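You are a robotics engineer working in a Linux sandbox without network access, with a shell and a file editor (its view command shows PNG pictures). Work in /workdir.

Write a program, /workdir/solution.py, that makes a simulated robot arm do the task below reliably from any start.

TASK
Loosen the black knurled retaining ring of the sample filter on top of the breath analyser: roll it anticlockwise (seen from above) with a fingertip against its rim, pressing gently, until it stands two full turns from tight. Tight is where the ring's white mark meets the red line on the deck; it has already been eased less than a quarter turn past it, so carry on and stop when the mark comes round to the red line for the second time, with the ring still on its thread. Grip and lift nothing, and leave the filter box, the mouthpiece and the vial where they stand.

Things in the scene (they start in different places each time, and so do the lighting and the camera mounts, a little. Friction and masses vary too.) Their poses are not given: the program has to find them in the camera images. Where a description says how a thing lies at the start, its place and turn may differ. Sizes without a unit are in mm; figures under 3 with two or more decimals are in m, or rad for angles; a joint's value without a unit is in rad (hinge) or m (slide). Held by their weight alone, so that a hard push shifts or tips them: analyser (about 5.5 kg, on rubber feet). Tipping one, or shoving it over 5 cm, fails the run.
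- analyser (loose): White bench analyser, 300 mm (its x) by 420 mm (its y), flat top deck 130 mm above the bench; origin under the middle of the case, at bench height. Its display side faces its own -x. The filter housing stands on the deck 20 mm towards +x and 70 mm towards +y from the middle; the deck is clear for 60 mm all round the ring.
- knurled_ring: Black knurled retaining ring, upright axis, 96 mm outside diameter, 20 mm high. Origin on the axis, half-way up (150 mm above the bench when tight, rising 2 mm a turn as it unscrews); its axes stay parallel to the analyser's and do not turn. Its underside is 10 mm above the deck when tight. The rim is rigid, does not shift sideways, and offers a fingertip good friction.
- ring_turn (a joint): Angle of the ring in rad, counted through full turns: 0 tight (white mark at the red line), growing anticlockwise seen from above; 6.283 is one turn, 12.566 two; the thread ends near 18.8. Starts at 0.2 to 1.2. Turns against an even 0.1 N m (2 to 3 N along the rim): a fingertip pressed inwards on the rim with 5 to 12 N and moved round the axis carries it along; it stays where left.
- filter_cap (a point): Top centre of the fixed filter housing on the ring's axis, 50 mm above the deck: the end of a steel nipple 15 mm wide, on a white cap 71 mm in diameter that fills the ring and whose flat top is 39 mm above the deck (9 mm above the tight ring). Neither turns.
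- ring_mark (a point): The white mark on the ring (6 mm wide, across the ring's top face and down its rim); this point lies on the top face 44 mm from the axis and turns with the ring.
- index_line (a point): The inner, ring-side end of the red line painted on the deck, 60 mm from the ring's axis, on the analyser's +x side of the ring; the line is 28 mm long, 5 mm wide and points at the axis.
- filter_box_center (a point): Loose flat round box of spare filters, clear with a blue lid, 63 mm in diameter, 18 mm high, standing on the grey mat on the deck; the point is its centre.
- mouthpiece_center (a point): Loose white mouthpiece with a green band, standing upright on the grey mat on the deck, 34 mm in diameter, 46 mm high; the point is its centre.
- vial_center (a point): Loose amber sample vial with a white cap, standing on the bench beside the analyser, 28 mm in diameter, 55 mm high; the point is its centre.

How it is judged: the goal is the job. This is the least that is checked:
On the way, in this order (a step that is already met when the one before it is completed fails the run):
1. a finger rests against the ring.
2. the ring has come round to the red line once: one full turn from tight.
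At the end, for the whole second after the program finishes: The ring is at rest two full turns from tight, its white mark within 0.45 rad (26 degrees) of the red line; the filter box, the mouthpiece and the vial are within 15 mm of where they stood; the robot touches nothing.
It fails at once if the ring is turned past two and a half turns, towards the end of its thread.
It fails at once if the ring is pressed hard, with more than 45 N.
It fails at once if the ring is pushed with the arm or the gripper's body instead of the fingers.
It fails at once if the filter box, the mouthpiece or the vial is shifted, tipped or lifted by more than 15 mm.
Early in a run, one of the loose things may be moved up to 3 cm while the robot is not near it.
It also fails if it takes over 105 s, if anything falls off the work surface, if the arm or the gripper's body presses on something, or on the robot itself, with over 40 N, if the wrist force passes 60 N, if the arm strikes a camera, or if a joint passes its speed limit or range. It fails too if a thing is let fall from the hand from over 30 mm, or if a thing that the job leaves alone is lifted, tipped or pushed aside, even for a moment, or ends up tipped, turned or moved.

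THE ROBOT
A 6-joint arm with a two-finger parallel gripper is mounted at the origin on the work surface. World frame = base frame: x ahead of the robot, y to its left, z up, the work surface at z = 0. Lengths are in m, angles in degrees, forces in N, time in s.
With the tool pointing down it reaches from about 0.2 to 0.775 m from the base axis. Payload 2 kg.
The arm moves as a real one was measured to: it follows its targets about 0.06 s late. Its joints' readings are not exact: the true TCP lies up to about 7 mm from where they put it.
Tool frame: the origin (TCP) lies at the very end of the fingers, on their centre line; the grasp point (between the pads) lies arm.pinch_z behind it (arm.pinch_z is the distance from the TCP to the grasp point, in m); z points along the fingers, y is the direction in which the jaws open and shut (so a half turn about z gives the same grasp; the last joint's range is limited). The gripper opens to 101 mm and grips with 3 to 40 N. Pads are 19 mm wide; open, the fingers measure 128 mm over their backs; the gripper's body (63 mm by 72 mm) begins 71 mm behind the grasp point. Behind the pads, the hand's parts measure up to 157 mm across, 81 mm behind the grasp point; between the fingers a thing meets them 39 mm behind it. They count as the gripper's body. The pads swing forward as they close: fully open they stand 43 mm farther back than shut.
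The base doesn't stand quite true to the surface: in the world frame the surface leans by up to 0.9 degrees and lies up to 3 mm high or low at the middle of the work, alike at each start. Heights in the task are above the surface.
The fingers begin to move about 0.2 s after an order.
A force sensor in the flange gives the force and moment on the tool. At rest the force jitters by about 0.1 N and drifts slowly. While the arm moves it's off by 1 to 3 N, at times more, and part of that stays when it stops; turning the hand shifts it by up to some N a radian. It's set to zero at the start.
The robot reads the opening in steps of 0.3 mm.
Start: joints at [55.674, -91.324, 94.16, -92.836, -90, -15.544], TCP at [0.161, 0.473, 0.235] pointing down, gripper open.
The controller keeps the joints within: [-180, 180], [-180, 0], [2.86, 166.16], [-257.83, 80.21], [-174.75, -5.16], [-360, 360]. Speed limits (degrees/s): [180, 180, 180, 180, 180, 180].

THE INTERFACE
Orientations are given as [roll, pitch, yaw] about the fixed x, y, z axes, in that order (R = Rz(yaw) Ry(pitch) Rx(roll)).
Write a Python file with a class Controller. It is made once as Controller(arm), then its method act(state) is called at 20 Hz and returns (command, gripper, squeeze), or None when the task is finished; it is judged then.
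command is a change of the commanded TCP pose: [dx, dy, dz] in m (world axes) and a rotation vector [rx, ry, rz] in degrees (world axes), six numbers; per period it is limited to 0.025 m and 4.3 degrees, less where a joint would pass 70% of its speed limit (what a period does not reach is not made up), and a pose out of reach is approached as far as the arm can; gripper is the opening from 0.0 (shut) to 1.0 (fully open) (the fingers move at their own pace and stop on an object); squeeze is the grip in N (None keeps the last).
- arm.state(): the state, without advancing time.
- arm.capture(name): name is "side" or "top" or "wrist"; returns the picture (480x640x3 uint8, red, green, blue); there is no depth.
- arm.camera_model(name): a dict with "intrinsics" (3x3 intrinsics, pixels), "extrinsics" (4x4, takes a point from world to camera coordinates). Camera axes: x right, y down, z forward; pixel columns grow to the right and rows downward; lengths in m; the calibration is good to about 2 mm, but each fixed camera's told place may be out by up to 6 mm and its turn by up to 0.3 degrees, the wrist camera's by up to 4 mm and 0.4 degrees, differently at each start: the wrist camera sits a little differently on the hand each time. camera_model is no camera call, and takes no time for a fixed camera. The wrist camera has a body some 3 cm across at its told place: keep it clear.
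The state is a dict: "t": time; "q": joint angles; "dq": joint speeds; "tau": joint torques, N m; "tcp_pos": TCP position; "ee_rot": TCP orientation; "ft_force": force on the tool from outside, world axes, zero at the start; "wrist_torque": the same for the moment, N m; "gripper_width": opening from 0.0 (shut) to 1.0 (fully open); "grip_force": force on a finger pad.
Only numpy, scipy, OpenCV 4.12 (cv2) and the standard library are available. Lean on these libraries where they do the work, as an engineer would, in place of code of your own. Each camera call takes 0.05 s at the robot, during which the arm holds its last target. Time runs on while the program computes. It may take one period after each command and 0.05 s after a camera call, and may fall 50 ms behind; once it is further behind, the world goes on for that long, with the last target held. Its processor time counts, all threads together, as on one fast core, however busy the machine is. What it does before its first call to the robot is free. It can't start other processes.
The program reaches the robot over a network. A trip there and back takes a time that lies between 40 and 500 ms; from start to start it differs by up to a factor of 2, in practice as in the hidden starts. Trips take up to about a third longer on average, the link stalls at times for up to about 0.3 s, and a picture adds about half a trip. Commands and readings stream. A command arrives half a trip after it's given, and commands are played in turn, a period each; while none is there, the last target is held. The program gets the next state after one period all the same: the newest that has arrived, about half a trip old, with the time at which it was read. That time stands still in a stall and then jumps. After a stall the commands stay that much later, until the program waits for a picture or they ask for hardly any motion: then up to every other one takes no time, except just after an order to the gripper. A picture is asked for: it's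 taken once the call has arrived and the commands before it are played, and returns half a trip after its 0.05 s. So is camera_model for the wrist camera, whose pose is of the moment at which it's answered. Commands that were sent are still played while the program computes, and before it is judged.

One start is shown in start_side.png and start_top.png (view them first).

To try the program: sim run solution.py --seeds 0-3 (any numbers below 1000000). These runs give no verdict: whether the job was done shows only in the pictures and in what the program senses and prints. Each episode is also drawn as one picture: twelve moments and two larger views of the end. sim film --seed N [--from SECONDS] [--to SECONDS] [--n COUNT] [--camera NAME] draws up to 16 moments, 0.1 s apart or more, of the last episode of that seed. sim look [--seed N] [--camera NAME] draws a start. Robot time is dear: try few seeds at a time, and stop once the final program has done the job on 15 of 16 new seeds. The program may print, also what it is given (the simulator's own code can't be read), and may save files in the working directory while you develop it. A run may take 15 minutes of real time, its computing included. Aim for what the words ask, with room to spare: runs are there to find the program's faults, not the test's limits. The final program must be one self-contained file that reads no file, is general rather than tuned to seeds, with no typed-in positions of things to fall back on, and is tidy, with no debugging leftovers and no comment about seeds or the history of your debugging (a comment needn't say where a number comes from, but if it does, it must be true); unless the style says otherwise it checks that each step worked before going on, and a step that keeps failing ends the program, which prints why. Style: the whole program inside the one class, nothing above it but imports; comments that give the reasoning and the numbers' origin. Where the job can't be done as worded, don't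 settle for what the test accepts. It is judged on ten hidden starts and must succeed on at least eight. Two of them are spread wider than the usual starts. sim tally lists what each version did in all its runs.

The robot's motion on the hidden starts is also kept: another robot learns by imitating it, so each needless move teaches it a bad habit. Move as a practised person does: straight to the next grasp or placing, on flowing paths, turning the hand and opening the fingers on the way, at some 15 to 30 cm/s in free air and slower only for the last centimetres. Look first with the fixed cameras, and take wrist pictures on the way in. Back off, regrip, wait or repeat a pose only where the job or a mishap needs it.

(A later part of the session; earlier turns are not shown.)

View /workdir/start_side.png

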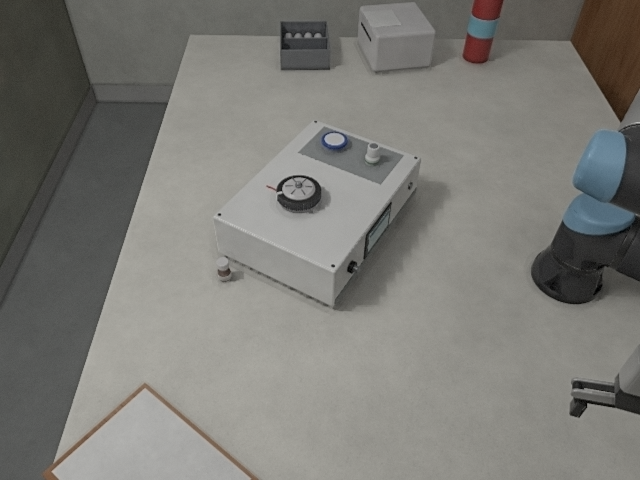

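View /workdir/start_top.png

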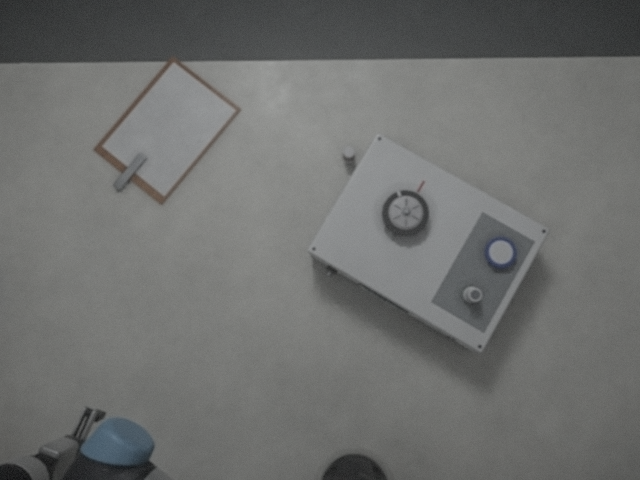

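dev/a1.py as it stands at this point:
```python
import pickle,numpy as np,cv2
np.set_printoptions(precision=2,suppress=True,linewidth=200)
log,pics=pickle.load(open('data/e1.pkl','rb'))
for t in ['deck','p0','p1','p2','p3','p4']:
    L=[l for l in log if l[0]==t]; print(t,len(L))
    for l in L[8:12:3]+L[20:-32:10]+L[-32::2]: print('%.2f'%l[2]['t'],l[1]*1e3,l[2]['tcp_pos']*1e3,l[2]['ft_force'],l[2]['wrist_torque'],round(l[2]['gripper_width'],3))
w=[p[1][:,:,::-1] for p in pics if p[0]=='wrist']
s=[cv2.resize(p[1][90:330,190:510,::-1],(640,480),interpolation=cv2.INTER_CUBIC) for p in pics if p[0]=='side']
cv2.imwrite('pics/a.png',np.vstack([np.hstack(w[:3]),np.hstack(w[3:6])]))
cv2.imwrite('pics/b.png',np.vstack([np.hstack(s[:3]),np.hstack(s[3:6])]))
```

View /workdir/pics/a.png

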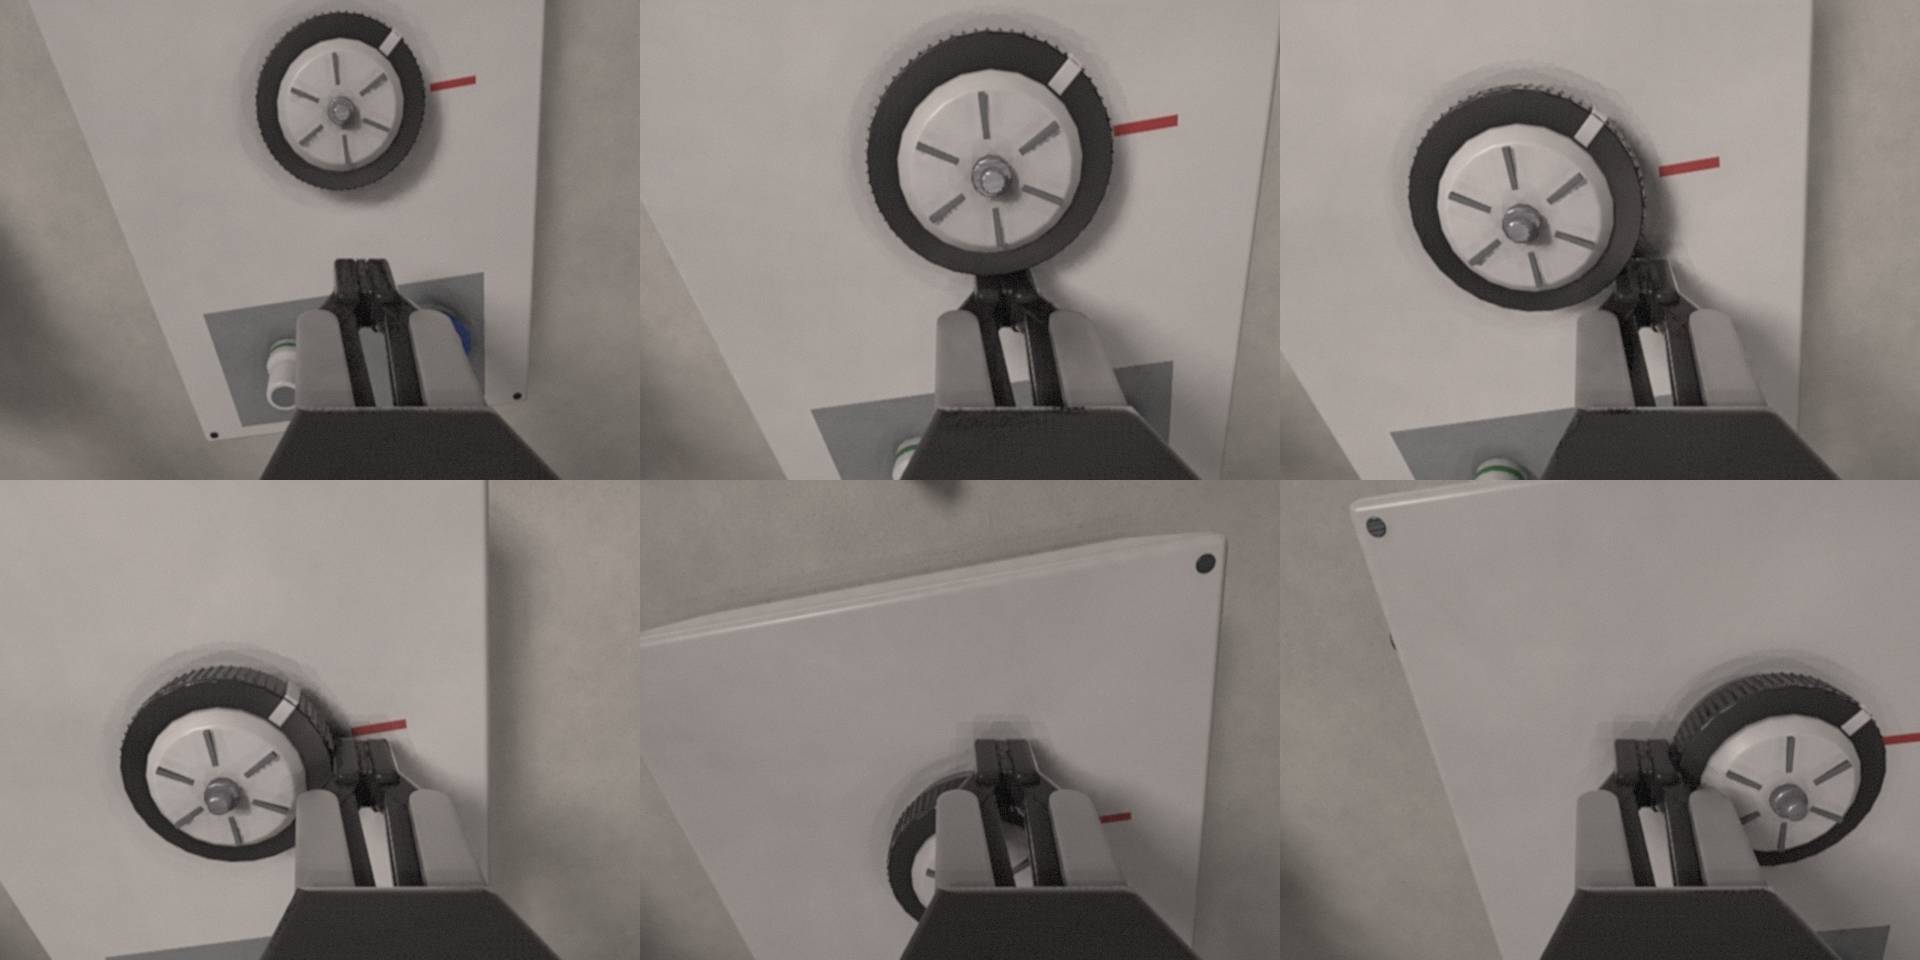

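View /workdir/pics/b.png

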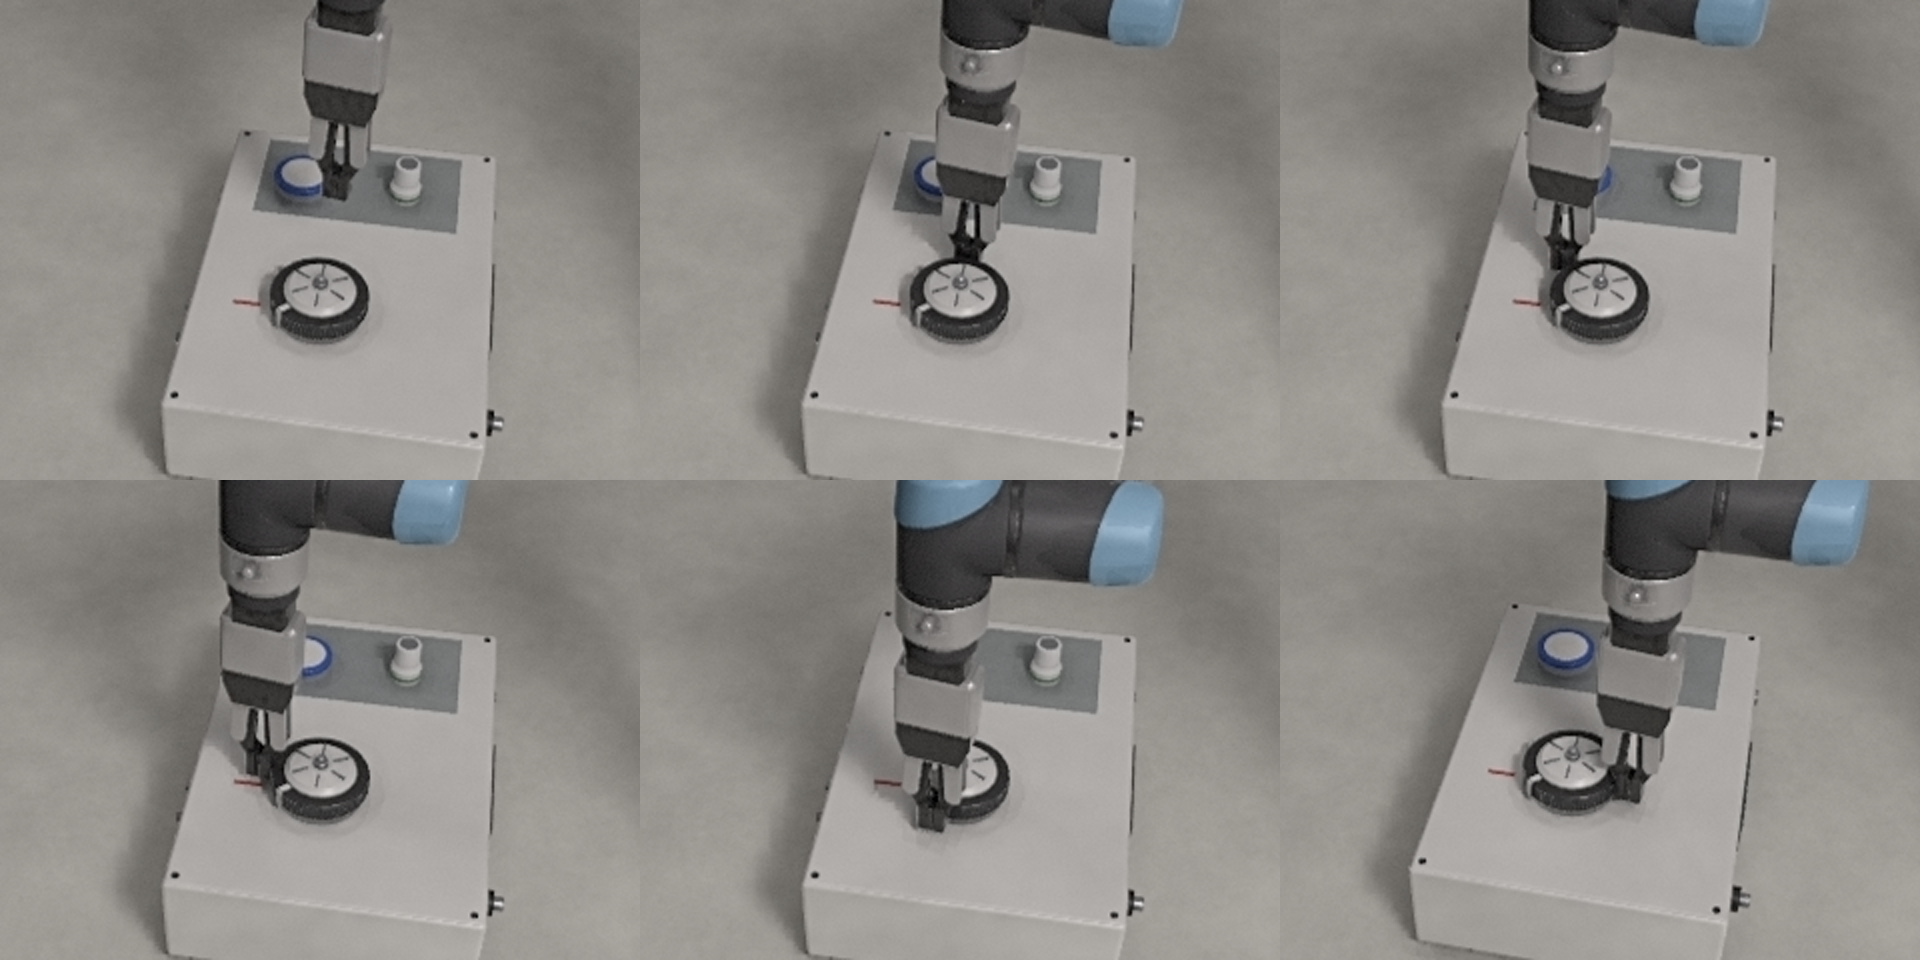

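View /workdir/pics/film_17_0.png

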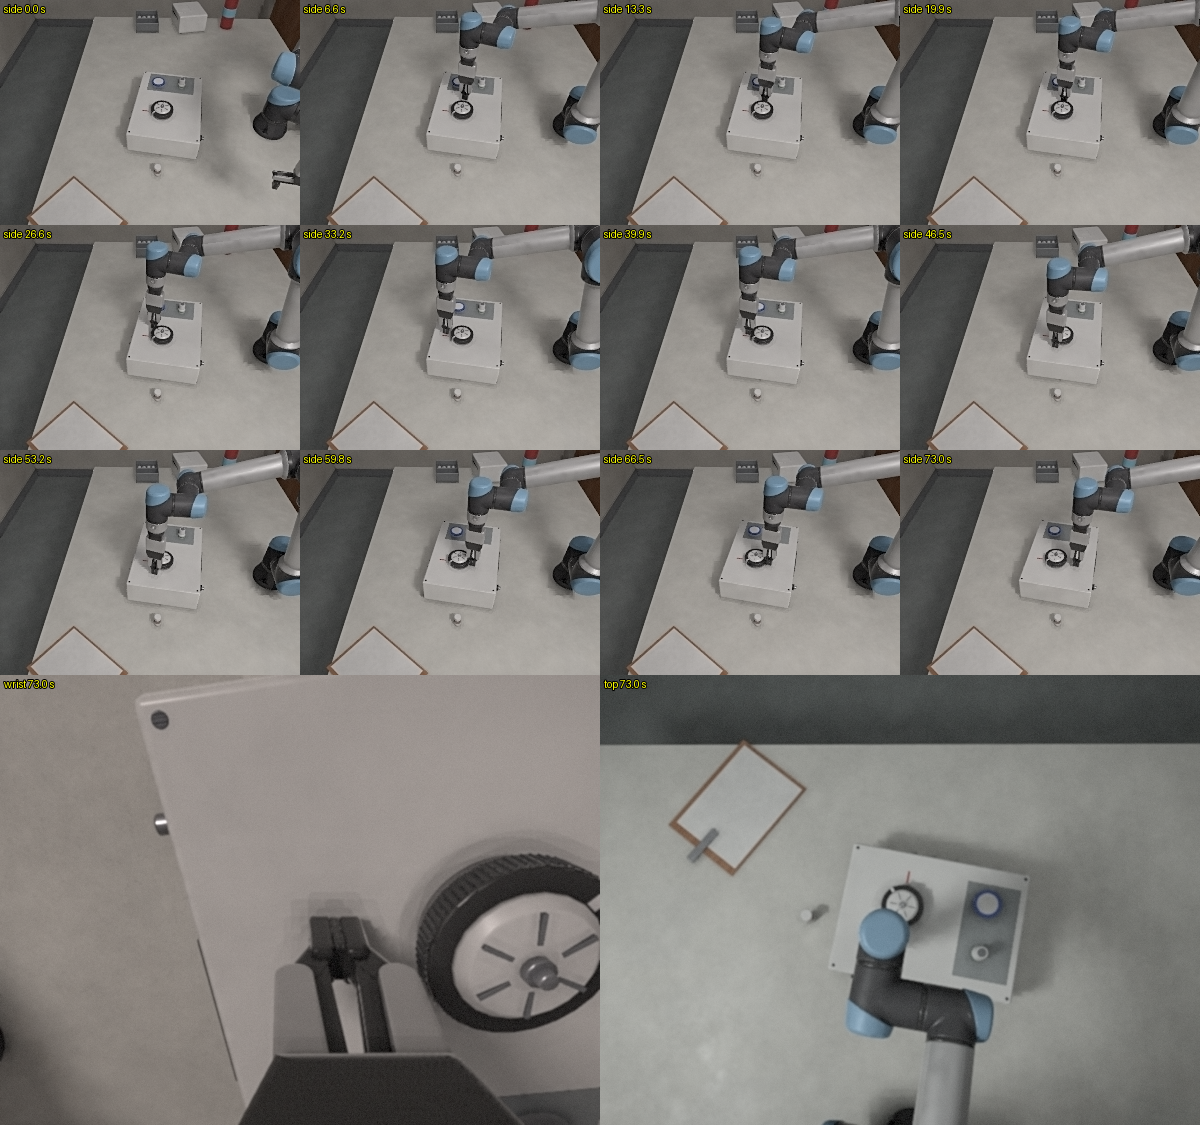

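```bash
cd /workdir; cat > solution.py <<'E'
import cv2
import numpy as np
from scipy.optimize import least_squares
from scipy.spatial.transform import Rotation


class Controller:
    """Rolls the filter's retaining ring to two turns from tight with the shut fingertips.

    The top camera finds the ring, and a wrist picture on the way in places it exactly. The hand
    then keeps one orientation and circles the ring, so the fingertip rolls on the rim and the ring
    turns by (path length / ring radius). The link is too slow for plain force feedback, so the
    path is planned from the known shapes and the felt force only corrects that plan. Wrist
    pictures of the white mark confirm the turning.

    The job is a generator that yields one commanded TCP position per period. Units: m, rad, N, s.
    """

    class Mishap(Exception):
        """A step did not work; the message says why."""

    DT = 0.05

    # Sizes from the task description.
    RING_R = 0.048
    CAP_R = 0.0355
    RING_TOP = 0.030         # tight ring's top face above the deck
    CAP_TOP = 0.039          # above the deck
    DECK_Z = 0.130           # above the bench
    PITCH = 0.002 / (2 * np.pi)
    GOAL = 4 * np.pi

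    TIP_HALF = np.array([0.0103, 0.0139])
    TIP_CORNER = 0.0035
    STIFFNESS = 6000.0
    LEVER = 0.31
    PRESS = 8.0
    TIP_HEIGHT = 0.015
    ENTRY = np.radians(100)
    GAP = 0.008
    HOVER = 0.085
    ROLL_SPEED = 0.04

    def __init__(self, arm):
        self.arm = arm
        self.state = arm.state()
        self.pos = np.array(self.state["tcp_pos"], float)    # commanded pose
        self.yaw = np.radians(self.state["ee_rot"][2])
        self.sent = self.pos.copy(), self.yaw
        self.job = self.run()

    def act(self, state):
        self.state = state
        try:
            self.pos = next(self.job)
        except StopIteration:
            return None
        step, turn = self.pos - self.sent[0], np.degrees(self.yaw - self.sent[1])
        self.sent = self.pos.copy(), self.yaw
        # Shut with the full grip, so that the two fingers act as one stiff fingertip.
        return [*step, 0.0, 0.0, turn], 0.0, 40.0

    # ------------------------------------------------------------------ the job

    def run(self):
        self.mount = self.arm.camera_model("wrist")
        self.mount["extrinsics"] = self.mount["extrinsics"] @ self.hand_pose()
        self.turn = 0.7
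        view = self.picture("top")
        self.deck = self.DECK_Z
        self.axis = self.find_ring(view, np.array([0.52, 0.0]), 0.45)
        self.line = self.find_line(view)
        yield from self.glide(self.beside(self.ENTRY + 0.3, 0.03, self.HOVER, self.line), yaw=self.line)
        self.survey()
        yield from self.touch()
        yield from self.roll(1.8)
        self.read_turn()
        for _ in range(3):
            yield from self.roll(self.GOAL - self.turn)
            self.read_turn()
            if abs(self.GOAL - self.turn) < 0.1:
                break
        yield from self.leave()
        self.picture("wrist")

    def survey(self):
        view = self.picture("wrist")
        self.pos = np.array(self.state["tcp_pos"], float)
        self.sent = self.pos.copy(), self.yaw
        self.axis = self.find_ring(view, self.axis, 0.06)
        self.fit_ring(view)
        self.line = self.find_line(view)
        self.turn = self.wrap(self.find_mark(view) - self.line)
        self.seen_axis = self.axis.copy()
        print("survey", self.axis, self.deck, self.line, self.turn)

    def read_turn(self):
        view = self.picture("wrist")
        axis, self.axis = self.axis, self.seen_axis
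        seen = self.find_mark(view) - self.line
        self.axis = axis
        e = self.wrap(seen - self.turn)
        print("t %.1f reckoned %.3f seen %.3f" % (self.state["t"], self.turn, self.turn + e))
        self.turn += e

    # ------------------------------------------------------------------ seeing

    def hand_pose(self):
        pose = np.eye(4)
        pose[:3, :3] = Rotation.from_euler("xyz", self.state["ee_rot"], degrees=True).as_matrix()
        pose[:3, 3] = self.state["tcp_pos"]
        return pose

    def picture(self, name):
        image = self.arm.capture(name)
        self.state = self.arm.state()
        if name == "wrist":
            k = self.mount["intrinsics"]
            e = self.mount["extrinsics"] @ np.linalg.inv(self.hand_pose())
        else:
            model = self.arm.camera_model(name)
            k, e = model["intrinsics"], model["extrinsics"]
        return {"image": image, "matrix": k @ e[:3], "eye": np.linalg.inv(e)[:3, 3]}

    @staticmethod
    def sample(view, xy, z):
        """Colours at a grid of world points."""
        m = view["matrix"]
        h = xy @ m[:, :2].T + np.asarray(z)[..., None] * m[:, 2] + m[:, 3]
        uv = (h[..., :2] / h[..., 2:]).astype(np.float32)
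        return cv2.remap(view["image"].astype(np.float32), uv, None, cv2.INTER_LINEAR,
                         borderMode=cv2.BORDER_REPLICATE)

    @staticmethod
    def unit(angle):
        return np.stack([np.cos(angle), np.sin(angle)], -1)

    @staticmethod
    def wrap(angle):
        return (angle + np.pi) % (2 * np.pi) - np.pi

    def ring_top(self):
        return self.deck + self.RING_TOP + self.PITCH * self.turn

    def find_ring(self, view, middle, span):
        cell, half = 0.002, 30
        n = round(span / cell) + half
        grid = middle + np.moveaxis(np.mgrid[-n:n + 1, -n:n + 1], 0, -1) * cell
        grey = self.sample(view, grid, self.ring_top()).mean(-1)
        r = np.hypot(*np.mgrid[-half:half + 1, -half:half + 1]) * cell
        pattern = ((r < self.CAP_R) | (r > self.RING_R)).astype(np.float32)
        _, score, _, (j, i) = cv2.minMaxLoc(cv2.matchTemplate(grey, pattern, cv2.TM_CCOEFF_NORMED))
        self.score = score
        if score < 0.45:
            raise self.Mishap("the ring is not to be seen")
        return grid[i + half, j + half]

    def fit_ring(self, view):
        spokes = self.unit(np.radians(np.arange(0, 360, 4.0)))
        eye = view["eye"]
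        top = self.ring_top() - self.deck
        facing = spokes @ (eye[:2] - self.axis)
        far = spokes[facing < self.RING_R]
        out = np.vstack([spokes, far])
        radius = np.r_[np.full(len(spokes), self.CAP_R), np.full(len(far), self.RING_R)]
        height = np.r_[np.where(facing > self.CAP_R, top, self.CAP_TOP), np.full(len(far), top)]
        sign = np.where(radius == self.CAP_R, -1, 1)[:, None]
        for reach in (0.007, 0.003):
            steps = np.linspace(-reach, reach, 57)
            xy = self.axis + out[:, None] * (radius[:, None] + steps)[..., None]
            z = self.deck + height
            grey = self.sample(view, xy, z[:, None]).mean(-1)
            slope = sign * np.gradient(cv2.GaussianBlur(grey, (9, 1), 0), axis=1)
            edge = xy[np.arange(len(xy)), slope.argmax(1)]
            rays = (edge - eye[:2]) / (z - eye[2])[:, None]

            def misfit(x):
                hit = eye[:2] + rays * (x[2] + height - eye[2])[:, None]
                return np.linalg.norm(hit - x[:2], axis=1) - radius

            fit = least_squares(misfit, [*self.axis, self.deck], loss="cauchy", f_scale=0.0005,
                                x_scale=0.001)
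            self.axis, self.deck = fit.x[:2], fit.x[2]
        self.fitres = fit.fun

    def polar(self, view, radii, z):
        spokes = self.unit(np.radians(np.arange(360.0)))
        return self.sample(view, self.axis + spokes[:, None] * radii[:, None], z)

    def find_line(self, view):
        rgb = self.polar(view, np.linspace(0.068, 0.086, 10), self.deck).mean(1)
        red = (rgb[:, 0] - rgb[:, 1:].mean(1)) / rgb.mean(1)
        red = red - np.median(red)
        self.red = red.max()
        return self.peak(red)

    def find_mark(self, view):
        grey = np.log(self.polar(view, np.linspace(0.041, 0.046, 6), self.ring_top()).mean((1, 2)) + 1)
        bar = grey - np.maximum(np.roll(grey, 9), np.roll(grey, -9))
        self.bar = bar
        return self.peak(bar)

    def peak(self, profile):
        near = profile.argmax() + np.arange(-8, 9)
        weight = np.maximum(profile[near % 360] - profile.max() / 2, 0)
        return self.wrap(np.radians(np.average(near, weights=weight)))

    # ------------------------------------------------------------------ moving

    def clearance(self, xy, yaw=None):
        """Gap between fingertip and rim for a TCP at xy, and the outward contact normal."""
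        yaw = self.yaw if yaw is None else yaw
        axes = self.unit(np.array([yaw, yaw + np.pi / 2]))
        local = axes @ (xy - self.axis)
        core = self.TIP_HALF - self.TIP_CORNER
        offset = (local - np.clip(local, -core, core)) @ axes
        distance = np.linalg.norm(offset)
        return distance - self.TIP_CORNER - self.RING_R, offset / distance

    def beside(self, bearing, gap, height, yaw):
        xy = self.axis + self.RING_R * self.unit(yaw + bearing)
        now, normal = self.clearance(xy, yaw)
        return np.r_[xy + (gap - now) * normal, self.deck + height]

    def glide(self, goal, via=None, yaw=None, speed=0.25):
        start, yaw0 = self.pos, self.yaw
        via = (start + goal) / 2 if via is None else via
        turn = 0.0 if yaw is None else self.wrap(yaw - yaw0)
        length = np.linalg.norm(via - start) + np.linalg.norm(goal - via)
        n = int(max(1.2 * length / speed + 0.35, abs(turn) / 1.0) / self.DT)
        u = np.arange(1, n + 1) / (n + 1)
        pace = np.sin(np.minimum(np.minimum(u, 1 - u) * n * self.DT / 0.5, 1) * np.pi / 2) ** 2
        for s in np.cumsum(pace) / pace.sum():
            self.yaw = yaw0 + s * turn
            yield (1 - s) ** 2 * start + 2 * s * (1 - s) * via + s ** 2 * goal

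    def side_force(self):
        m = self.state["wrist_torque"] - self.tare
        return np.array([-m[1], m[0]]) / self.LEVER

    def touch(self):
        self.tare = np.array(self.state["wrist_torque"])
        goal = self.beside(self.ENTRY, self.GAP, self.TIP_HEIGHT + self.PITCH * self.turn, self.yaw)
        yield from self.glide(goal, via=np.r_[goal[:2], self.pos[2] - 0.02], speed=0.15)
        _, normal = self.clearance(goal[:2])
        self.trail = []
        while True:
            depth = (goal[:2] - self.pos[:2]) @ normal
            reached = (goal[:2] - self.state["tcp_pos"][:2]) @ normal
            force = self.side_force() @ normal
            there = abs(self.state["tcp_pos"][2] - goal[2]) < 0.001
            if there and force > 0.6 * self.PRESS:
                break
            if depth > 2.5 * self.GAP:
                raise self.Mishap("no rim")
            lead = (self.PRESS - (force * 0.3 if there else 0)) / self.STIFFNESS
            step = np.clip(max(reached, 0) + lead - depth if there else lead - depth, 0, 0.0004)
            yield self.pos - np.r_[step * normal, 0]
        gap, _ = self.clearance(self.pos[:2])
        self.axis = self.axis + (gap + self.PRESS / self.STIFFNESS) * normal
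        along = np.array([-normal[1], normal[0]])
        self.shape = np.zeros(3)
        self.cov = np.diag([0, 0, 0.0003, 0.0003, 0.0003]) ** 2
        self.cov[:2, :2] = 0.003 ** 2 * np.outer(along, along) + 0.0005 ** 2 * np.outer(normal, normal)
        self.rolled = 0.0

    def path_error(self, xy):
        gap, normal = self.clearance(xy)
        terms = np.array([1, normal[0] ** 2 - normal[1] ** 2, 2 * normal[0] * normal[1]])
        return gap + self.PRESS / self.STIFFNESS - terms @ self.shape, normal, np.r_[normal, terms]

    def feel(self):
        xy = self.state["tcp_pos"][:2]
        _, normal = self.clearance(xy)
        along = np.array([-normal[1], normal[0]])
        trail = np.array(self.trail[-30:])
        then = trail[np.abs((trail - xy) @ along).argmin()]
        error, _, h = self.path_error(then)
        force = self.side_force() @ normal
        surprise = error + (force - self.PRESS) / self.STIFFNESS
        self.cov += np.diag([2e-5, 2e-5, 6e-5, 0, 0]) ** 2
        gain = self.cov @ h / (h @ self.cov @ h + 0.0003 ** 2)
        self.cov -= np.outer(gain, h @ self.cov)
        self.axis = self.axis + gain[:2] * surprise
        self.shape += gain[2:] * surprise
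        return force, along

    def roll(self, angle):
        left, way, speed = abs(angle) * self.RING_R, np.sign(angle), 0.0
        self.trail = [self.pos[:2]]
        last_t, force = self.state["t"], self.PRESS
        while left > 1e-5:
            if self.state["t"] > last_t:
                last_t = self.state["t"]
                force, _ = self.feel()
            limit = min(0.008 + 0.3 * self.rolled, self.ROLL_SPEED)
            if abs(force - self.PRESS) > 4.5:
                limit = 0.004
            speed = min(np.clip(limit, speed - 0.01, speed + 0.004), np.sqrt(2 * 0.08 * left))
            step = min(speed * self.DT, left)
            _, normal = self.clearance(self.pos[:2])
            xy = self.pos[:2] + way * step * np.array([-normal[1], normal[0]])
            error, normal, _ = self.path_error(xy)
            xy = xy - np.clip(error, -0.0005, 0.0003) * normal
            left -= step
            self.rolled += step
            self.turn += way * step / self.RING_R
            self.trail.append(xy)
            yield np.r_[xy, self.pos[2] + self.PITCH * way * step / self.RING_R]

    def leave(self):
        _, normal = self.clearance(self.pos[:2])
        out = self.pos + np.r_[0.025 * normal, 0]
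        yield from self.glide(np.r_[out[:2], self.deck + self.HOVER], via=out, speed=0.15)
E
cat > dev/mk.py <<'E'
# builds dev/logged.py: the solution plus recording of states and pictures
src=open('/workdir/solution.py').read()
src+='''

import pickle, os, time
_C=Controller
class Controller(_C):
    def __init__(s,arm):
        s.L=[];s.P=[];super().__init__(arm)
    def picture(s,name):
        v=super().picture(name); s.P.append((name,v,s.state,len(s.L),{k:np.copy(x) for k,x in vars(s).items() if k in('axis','deck','turn','line','yaw','seen_axis')},getattr(s,'mount',None))); return v
    def act(s,st):
        r=None
        try:
            r=super().act(st)
            g=s.job;n=[]
            while g is not None and g.gi_frame is not None: n.append(g.gi_code.co_name); g=g.gi_yieldfrom
            s.L.append(dict(st=st,pos=s.pos.copy(),ph=n,**{k:np.copy(x) for k,x in vars(s).items() if k in('axis','deck','turn','yaw','tare','shape','seen_axis')}))
            return r
        finally:
            if r is None:
                f='r%d_%d'%(int(time.time())%100000,os.getpid()); print('log',f)
                pickle.dump((s.L,s.P),open('/workdir/data/%s.pkl'%f,'wb'))
'''
open('/workdir/dev/logged.py','w').write(src)
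E
cat > dev/t1.py <<'E'
import sys; sys.path.insert(0,'.')
from solution import *
import pickle,glob
np.set_printoptions(precision=4,suppress=True,linewidth=200)
def mk(im,m): return dict(image=im,matrix=m['intrinsics']@m['extrinsics'][:3],eye=np.linalg.inv(m['extrinsics'])[:3,3])
c=Controller.__new__(Controller)
for f in sorted(glob.glob('data/g*')):
    d=pickle.load(open(f,'rb')); v=mk(d['top'],d['top_m']); c.deck=.13;c.turn=.7
    c.axis=c.find_ring(v,np.array([.52,0]),.45); l=c.find_line(v); m=c.find_mark(v)
    print(c.axis,'%.2f line %.2f red %.2f turn %.2f bar %.2f'%(c.score,l,c.red,m-l,c.bar.max()))
log,pics=pickle.load(open('data/e1.pkl','rb'))
for p in pics:
    if p[0]!='wrist':continue
    v=mk(p[1],p[2]);c.deck=.13
    try: c.axis=c.find_ring(v,np.array([.52,0.03]),.06)
    except Exception as e: print(e); continue
    c.fit_ring(v); l=c.find_line(v); m=c.find_mark(v)
    print(c.axis,'%.4f %.2f line %.2f red %.2f turn %.2f bar %.2f'%(c.deck,c.score,l,c.red,m-l,c.bar.max()),np.median(c.fitres[:90]),np.median(c.fitres[90:]),np.mean(abs(c.fitres)<.001))
E
python3 dev/t1.py
```

```text
[0.522 0.032] 0.81 line -0.14 red 0.14 turn 0.75 bar 1.03
[0.488 0.134] 0.87 line 0.71 red 0.16 turn 0.61 bar 0.95
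[0.572 0.098] 0.76 line 0.10 red 0.12 turn 0.89 bar 0.82
[0.644 0.006] 0.74 line 0.07 red 0.12 turn 0.82 bar 0.93
[0.628 0.032] 0.81 line -0.30 red 0.15 turn 1.10 bar 0.93
[0.564 0.184] 0.77 line -0.31 red 0.14 turn 0.70 bar 1.04
[0.532 0.128] 0.74 line -0.46 red 0.15 turn 0.99 bar 0.87
[0.48  0.106] 0.79 line -0.01 red 0.17 turn 0.79 bar 1.02
[ 0.504 -0.074] 0.78 line -0.26 red 0.14 turn 0.40 bar 0.72
[ 0.644 -0.078] 0.82 line -0.50 red 0.12 turn 0.93 bar 0.87
[0.5   0.042] 0.81 line -0.31 red 0.11 turn 0.70 bar 0.95
[0.458 0.24 ] 0.82 line 0.16 red 0.13 turn 1.09 bar 0.99
[0.66 0.12] 0.78 line 0.76 red 0.13 turn 0.91 bar 0.92
[ 0.644 -0.096] 0.67 line -0.21 red 0.15 turn 0.82 bar 0.78
[0.55  0.128] 0.76 line 0.05 red 0.15 turn 0.32 bar 0.73
[0.63 0.04] 0.73 line -0.17 red 0.10 turn 0.43 bar 0.62
[0.5137 0.0298] 0.1242 0.84 line -0.16 red 0.85 turn 0.75 bar 1.26 -0.0006873007878630856 0.00018935200404842506 0.8055555555555556
[0.5148 0.0307] 0.1258 0.74 line -0.16 red 0.89 turn 0.74 bar 1.28 -0.0014405993980062363 8.251932575050261e-05 0.6611111111111111
[0.514  0.0309] 0.1264 0.68 line -0.16 red 0.84 turn 0.75 bar 1.17 -0.0009109611874552719 9.316259295985563e-05 0.68125
[0.5122 0.0301] 0.1264 0.63 line -0.16 red 0.76 turn 0.74 bar 1.05 -6.828969612867469e-05 -1.3433386378512713e-05 0.6845637583892618
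the ring is not to be seen
[0.5415 0.0179] 0.1261 0.52 line -0.21 red 0.93 turn 0.74 bar 1.30 -5.1590923464333444e-05 1.470473794108057e-05 0.6917808219178082
```

```bash
cd /workdir; python3 dev/mk.py; sim run dev/logged.py --seeds 0-1
cat > dev/an.py <<'E'
import pickle,sys,glob,numpy as np,cv2,os
np.set_printoptions(precision=2,suppress=True,linewidth=200)
fs=sorted(glob.glob('data/r*.pkl'),key=os.path.getmtime)[-int(sys.argv[1]):]
rows=[]
for f in fs:
    L,P=pickle.load(open(f,'rb'))
    im=np.full((260,1500,3),255,np.uint8)
    T=max(30,L[-1]['st']['t'])
    X=lambda t:int(t/T*1500); Y=lambda v:int(190-v*10)
    for v in(-5,0,5,8,12): cv2.line(im,(0,Y(v)),(1500,Y(v)),(200,200,200))
    for t in range(0,int(T),5): cv2.putText(im,str(t),(X(t),255),0,.4,0)
    pr=None;N=[]
    for l in L:
        if 'tare' not in l: continue
        s=l['st'];m=s['wrist_torque']-l['tare'];F=np.array([-m[1],m[0]])/.31
        ax=np.array([[np.cos(l['yaw']),np.sin(l['yaw'])],[-np.sin(l['yaw']),np.cos(l['yaw'])]])
        lo=ax@(s['tcp_pos'][:2]-l['axis']);o=(lo-np.clip(lo,[-.0068,-.0104],[.0068,.0104]))@ax;n=o/np.linalg.norm(o)
        cur=[F@n,-F@[-n[1],n[0]],s['ft_force'][2],s['ft_force'][:2]@n,np.degrees(np.arctan2(lo[1],lo[0]))%360/30]
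        if 'roll' in l['ph']: N.append(cur[0])
        if pr:
            for a,b,c in zip(pr[1],cur,[(0,0,255),(0,160,0),(255,0,0),(200,200,255),(0,200,200)]): cv2.line(im,(X(pr[0]),Y(a)),(X(s['t']),Y(b)),c)
        pr=(s['t'],cur)
    cv2.putText(im,f,(5,15),0,.5,0);rows.append(im)
    if N:
      l=[l for l in L if 'roll' in l['ph']][-1]
      print(f,'T %.1f'%L[-1]['st']['t'],'N',np.percentile(N,[0,2,50,98,100]),'axis',l['axis']*1e3,'touch-seen',(l['axis']-l['seen_axis'])*1e3,'shape',l['shape']*1e3,'deck %.1f'%(l['deck']*1e3),'yaw %.2f'%l['yaw'])
cv2.imwrite('pics/an.png',np.vstack(rows))
E
python3 dev/an.py 2
```

View /workdir/pics/an.png

```text
seed 0: ran (32.33 s)
  peaks (forces smoothed over 0.04 s; joint_speed as a share of its limit): {'wrist_N': 18.21, 'joint_speed': 0.16}
  printed:
    survey [0.51002033 0.02864029] 0.12479471196353042 -0.16454731158270874 0.7476960428146864
    t 13.4 reckoned 2.548 seen 2.361
    t 29.4 reckoned 12.566 seen 12.634
    log r21582_4132
seed 1: ran (29.02 s)
  peaks (forces smoothed over 0.04 s; joint_speed as a share of its limit): {'wrist_N': 12.58, 'joint_speed': 0.17}
  printed:
    survey [0.48629681 0.12030808] 0.11517884270506991 0.6816420760680537 0.6024212339452126
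    t 11.6 reckoned 2.402 seen 2.385
    t 24.7 reckoned 12.566 seen 13.123
    t 26.1 reckoned 12.566 seen 12.554
    log r21582_4133
seed 0 drawn, picture: /workdir/pics/film_19_0.png
seed 1 drawn, picture: /workdir/pics/film_19_1.png
2 run
data/r21582_4132.pkl T 30.5 N [ 1.16  1.71  7.35 16.87 20.65] axis [514.13  31.57] touch-seen [4.11 2.93] shape [-0.73  0.38  0.04] deck 124.8 yaw -0.14
data/r21582_4133.pkl T 27.2 N [ 4.77  5.2   7.55 11.3  13.49] axis [488.6 125.2] touch-seen [2.31 4.89] shape [-0.22  0.12  0.4 ] deck 115.2 yaw 0.71
```

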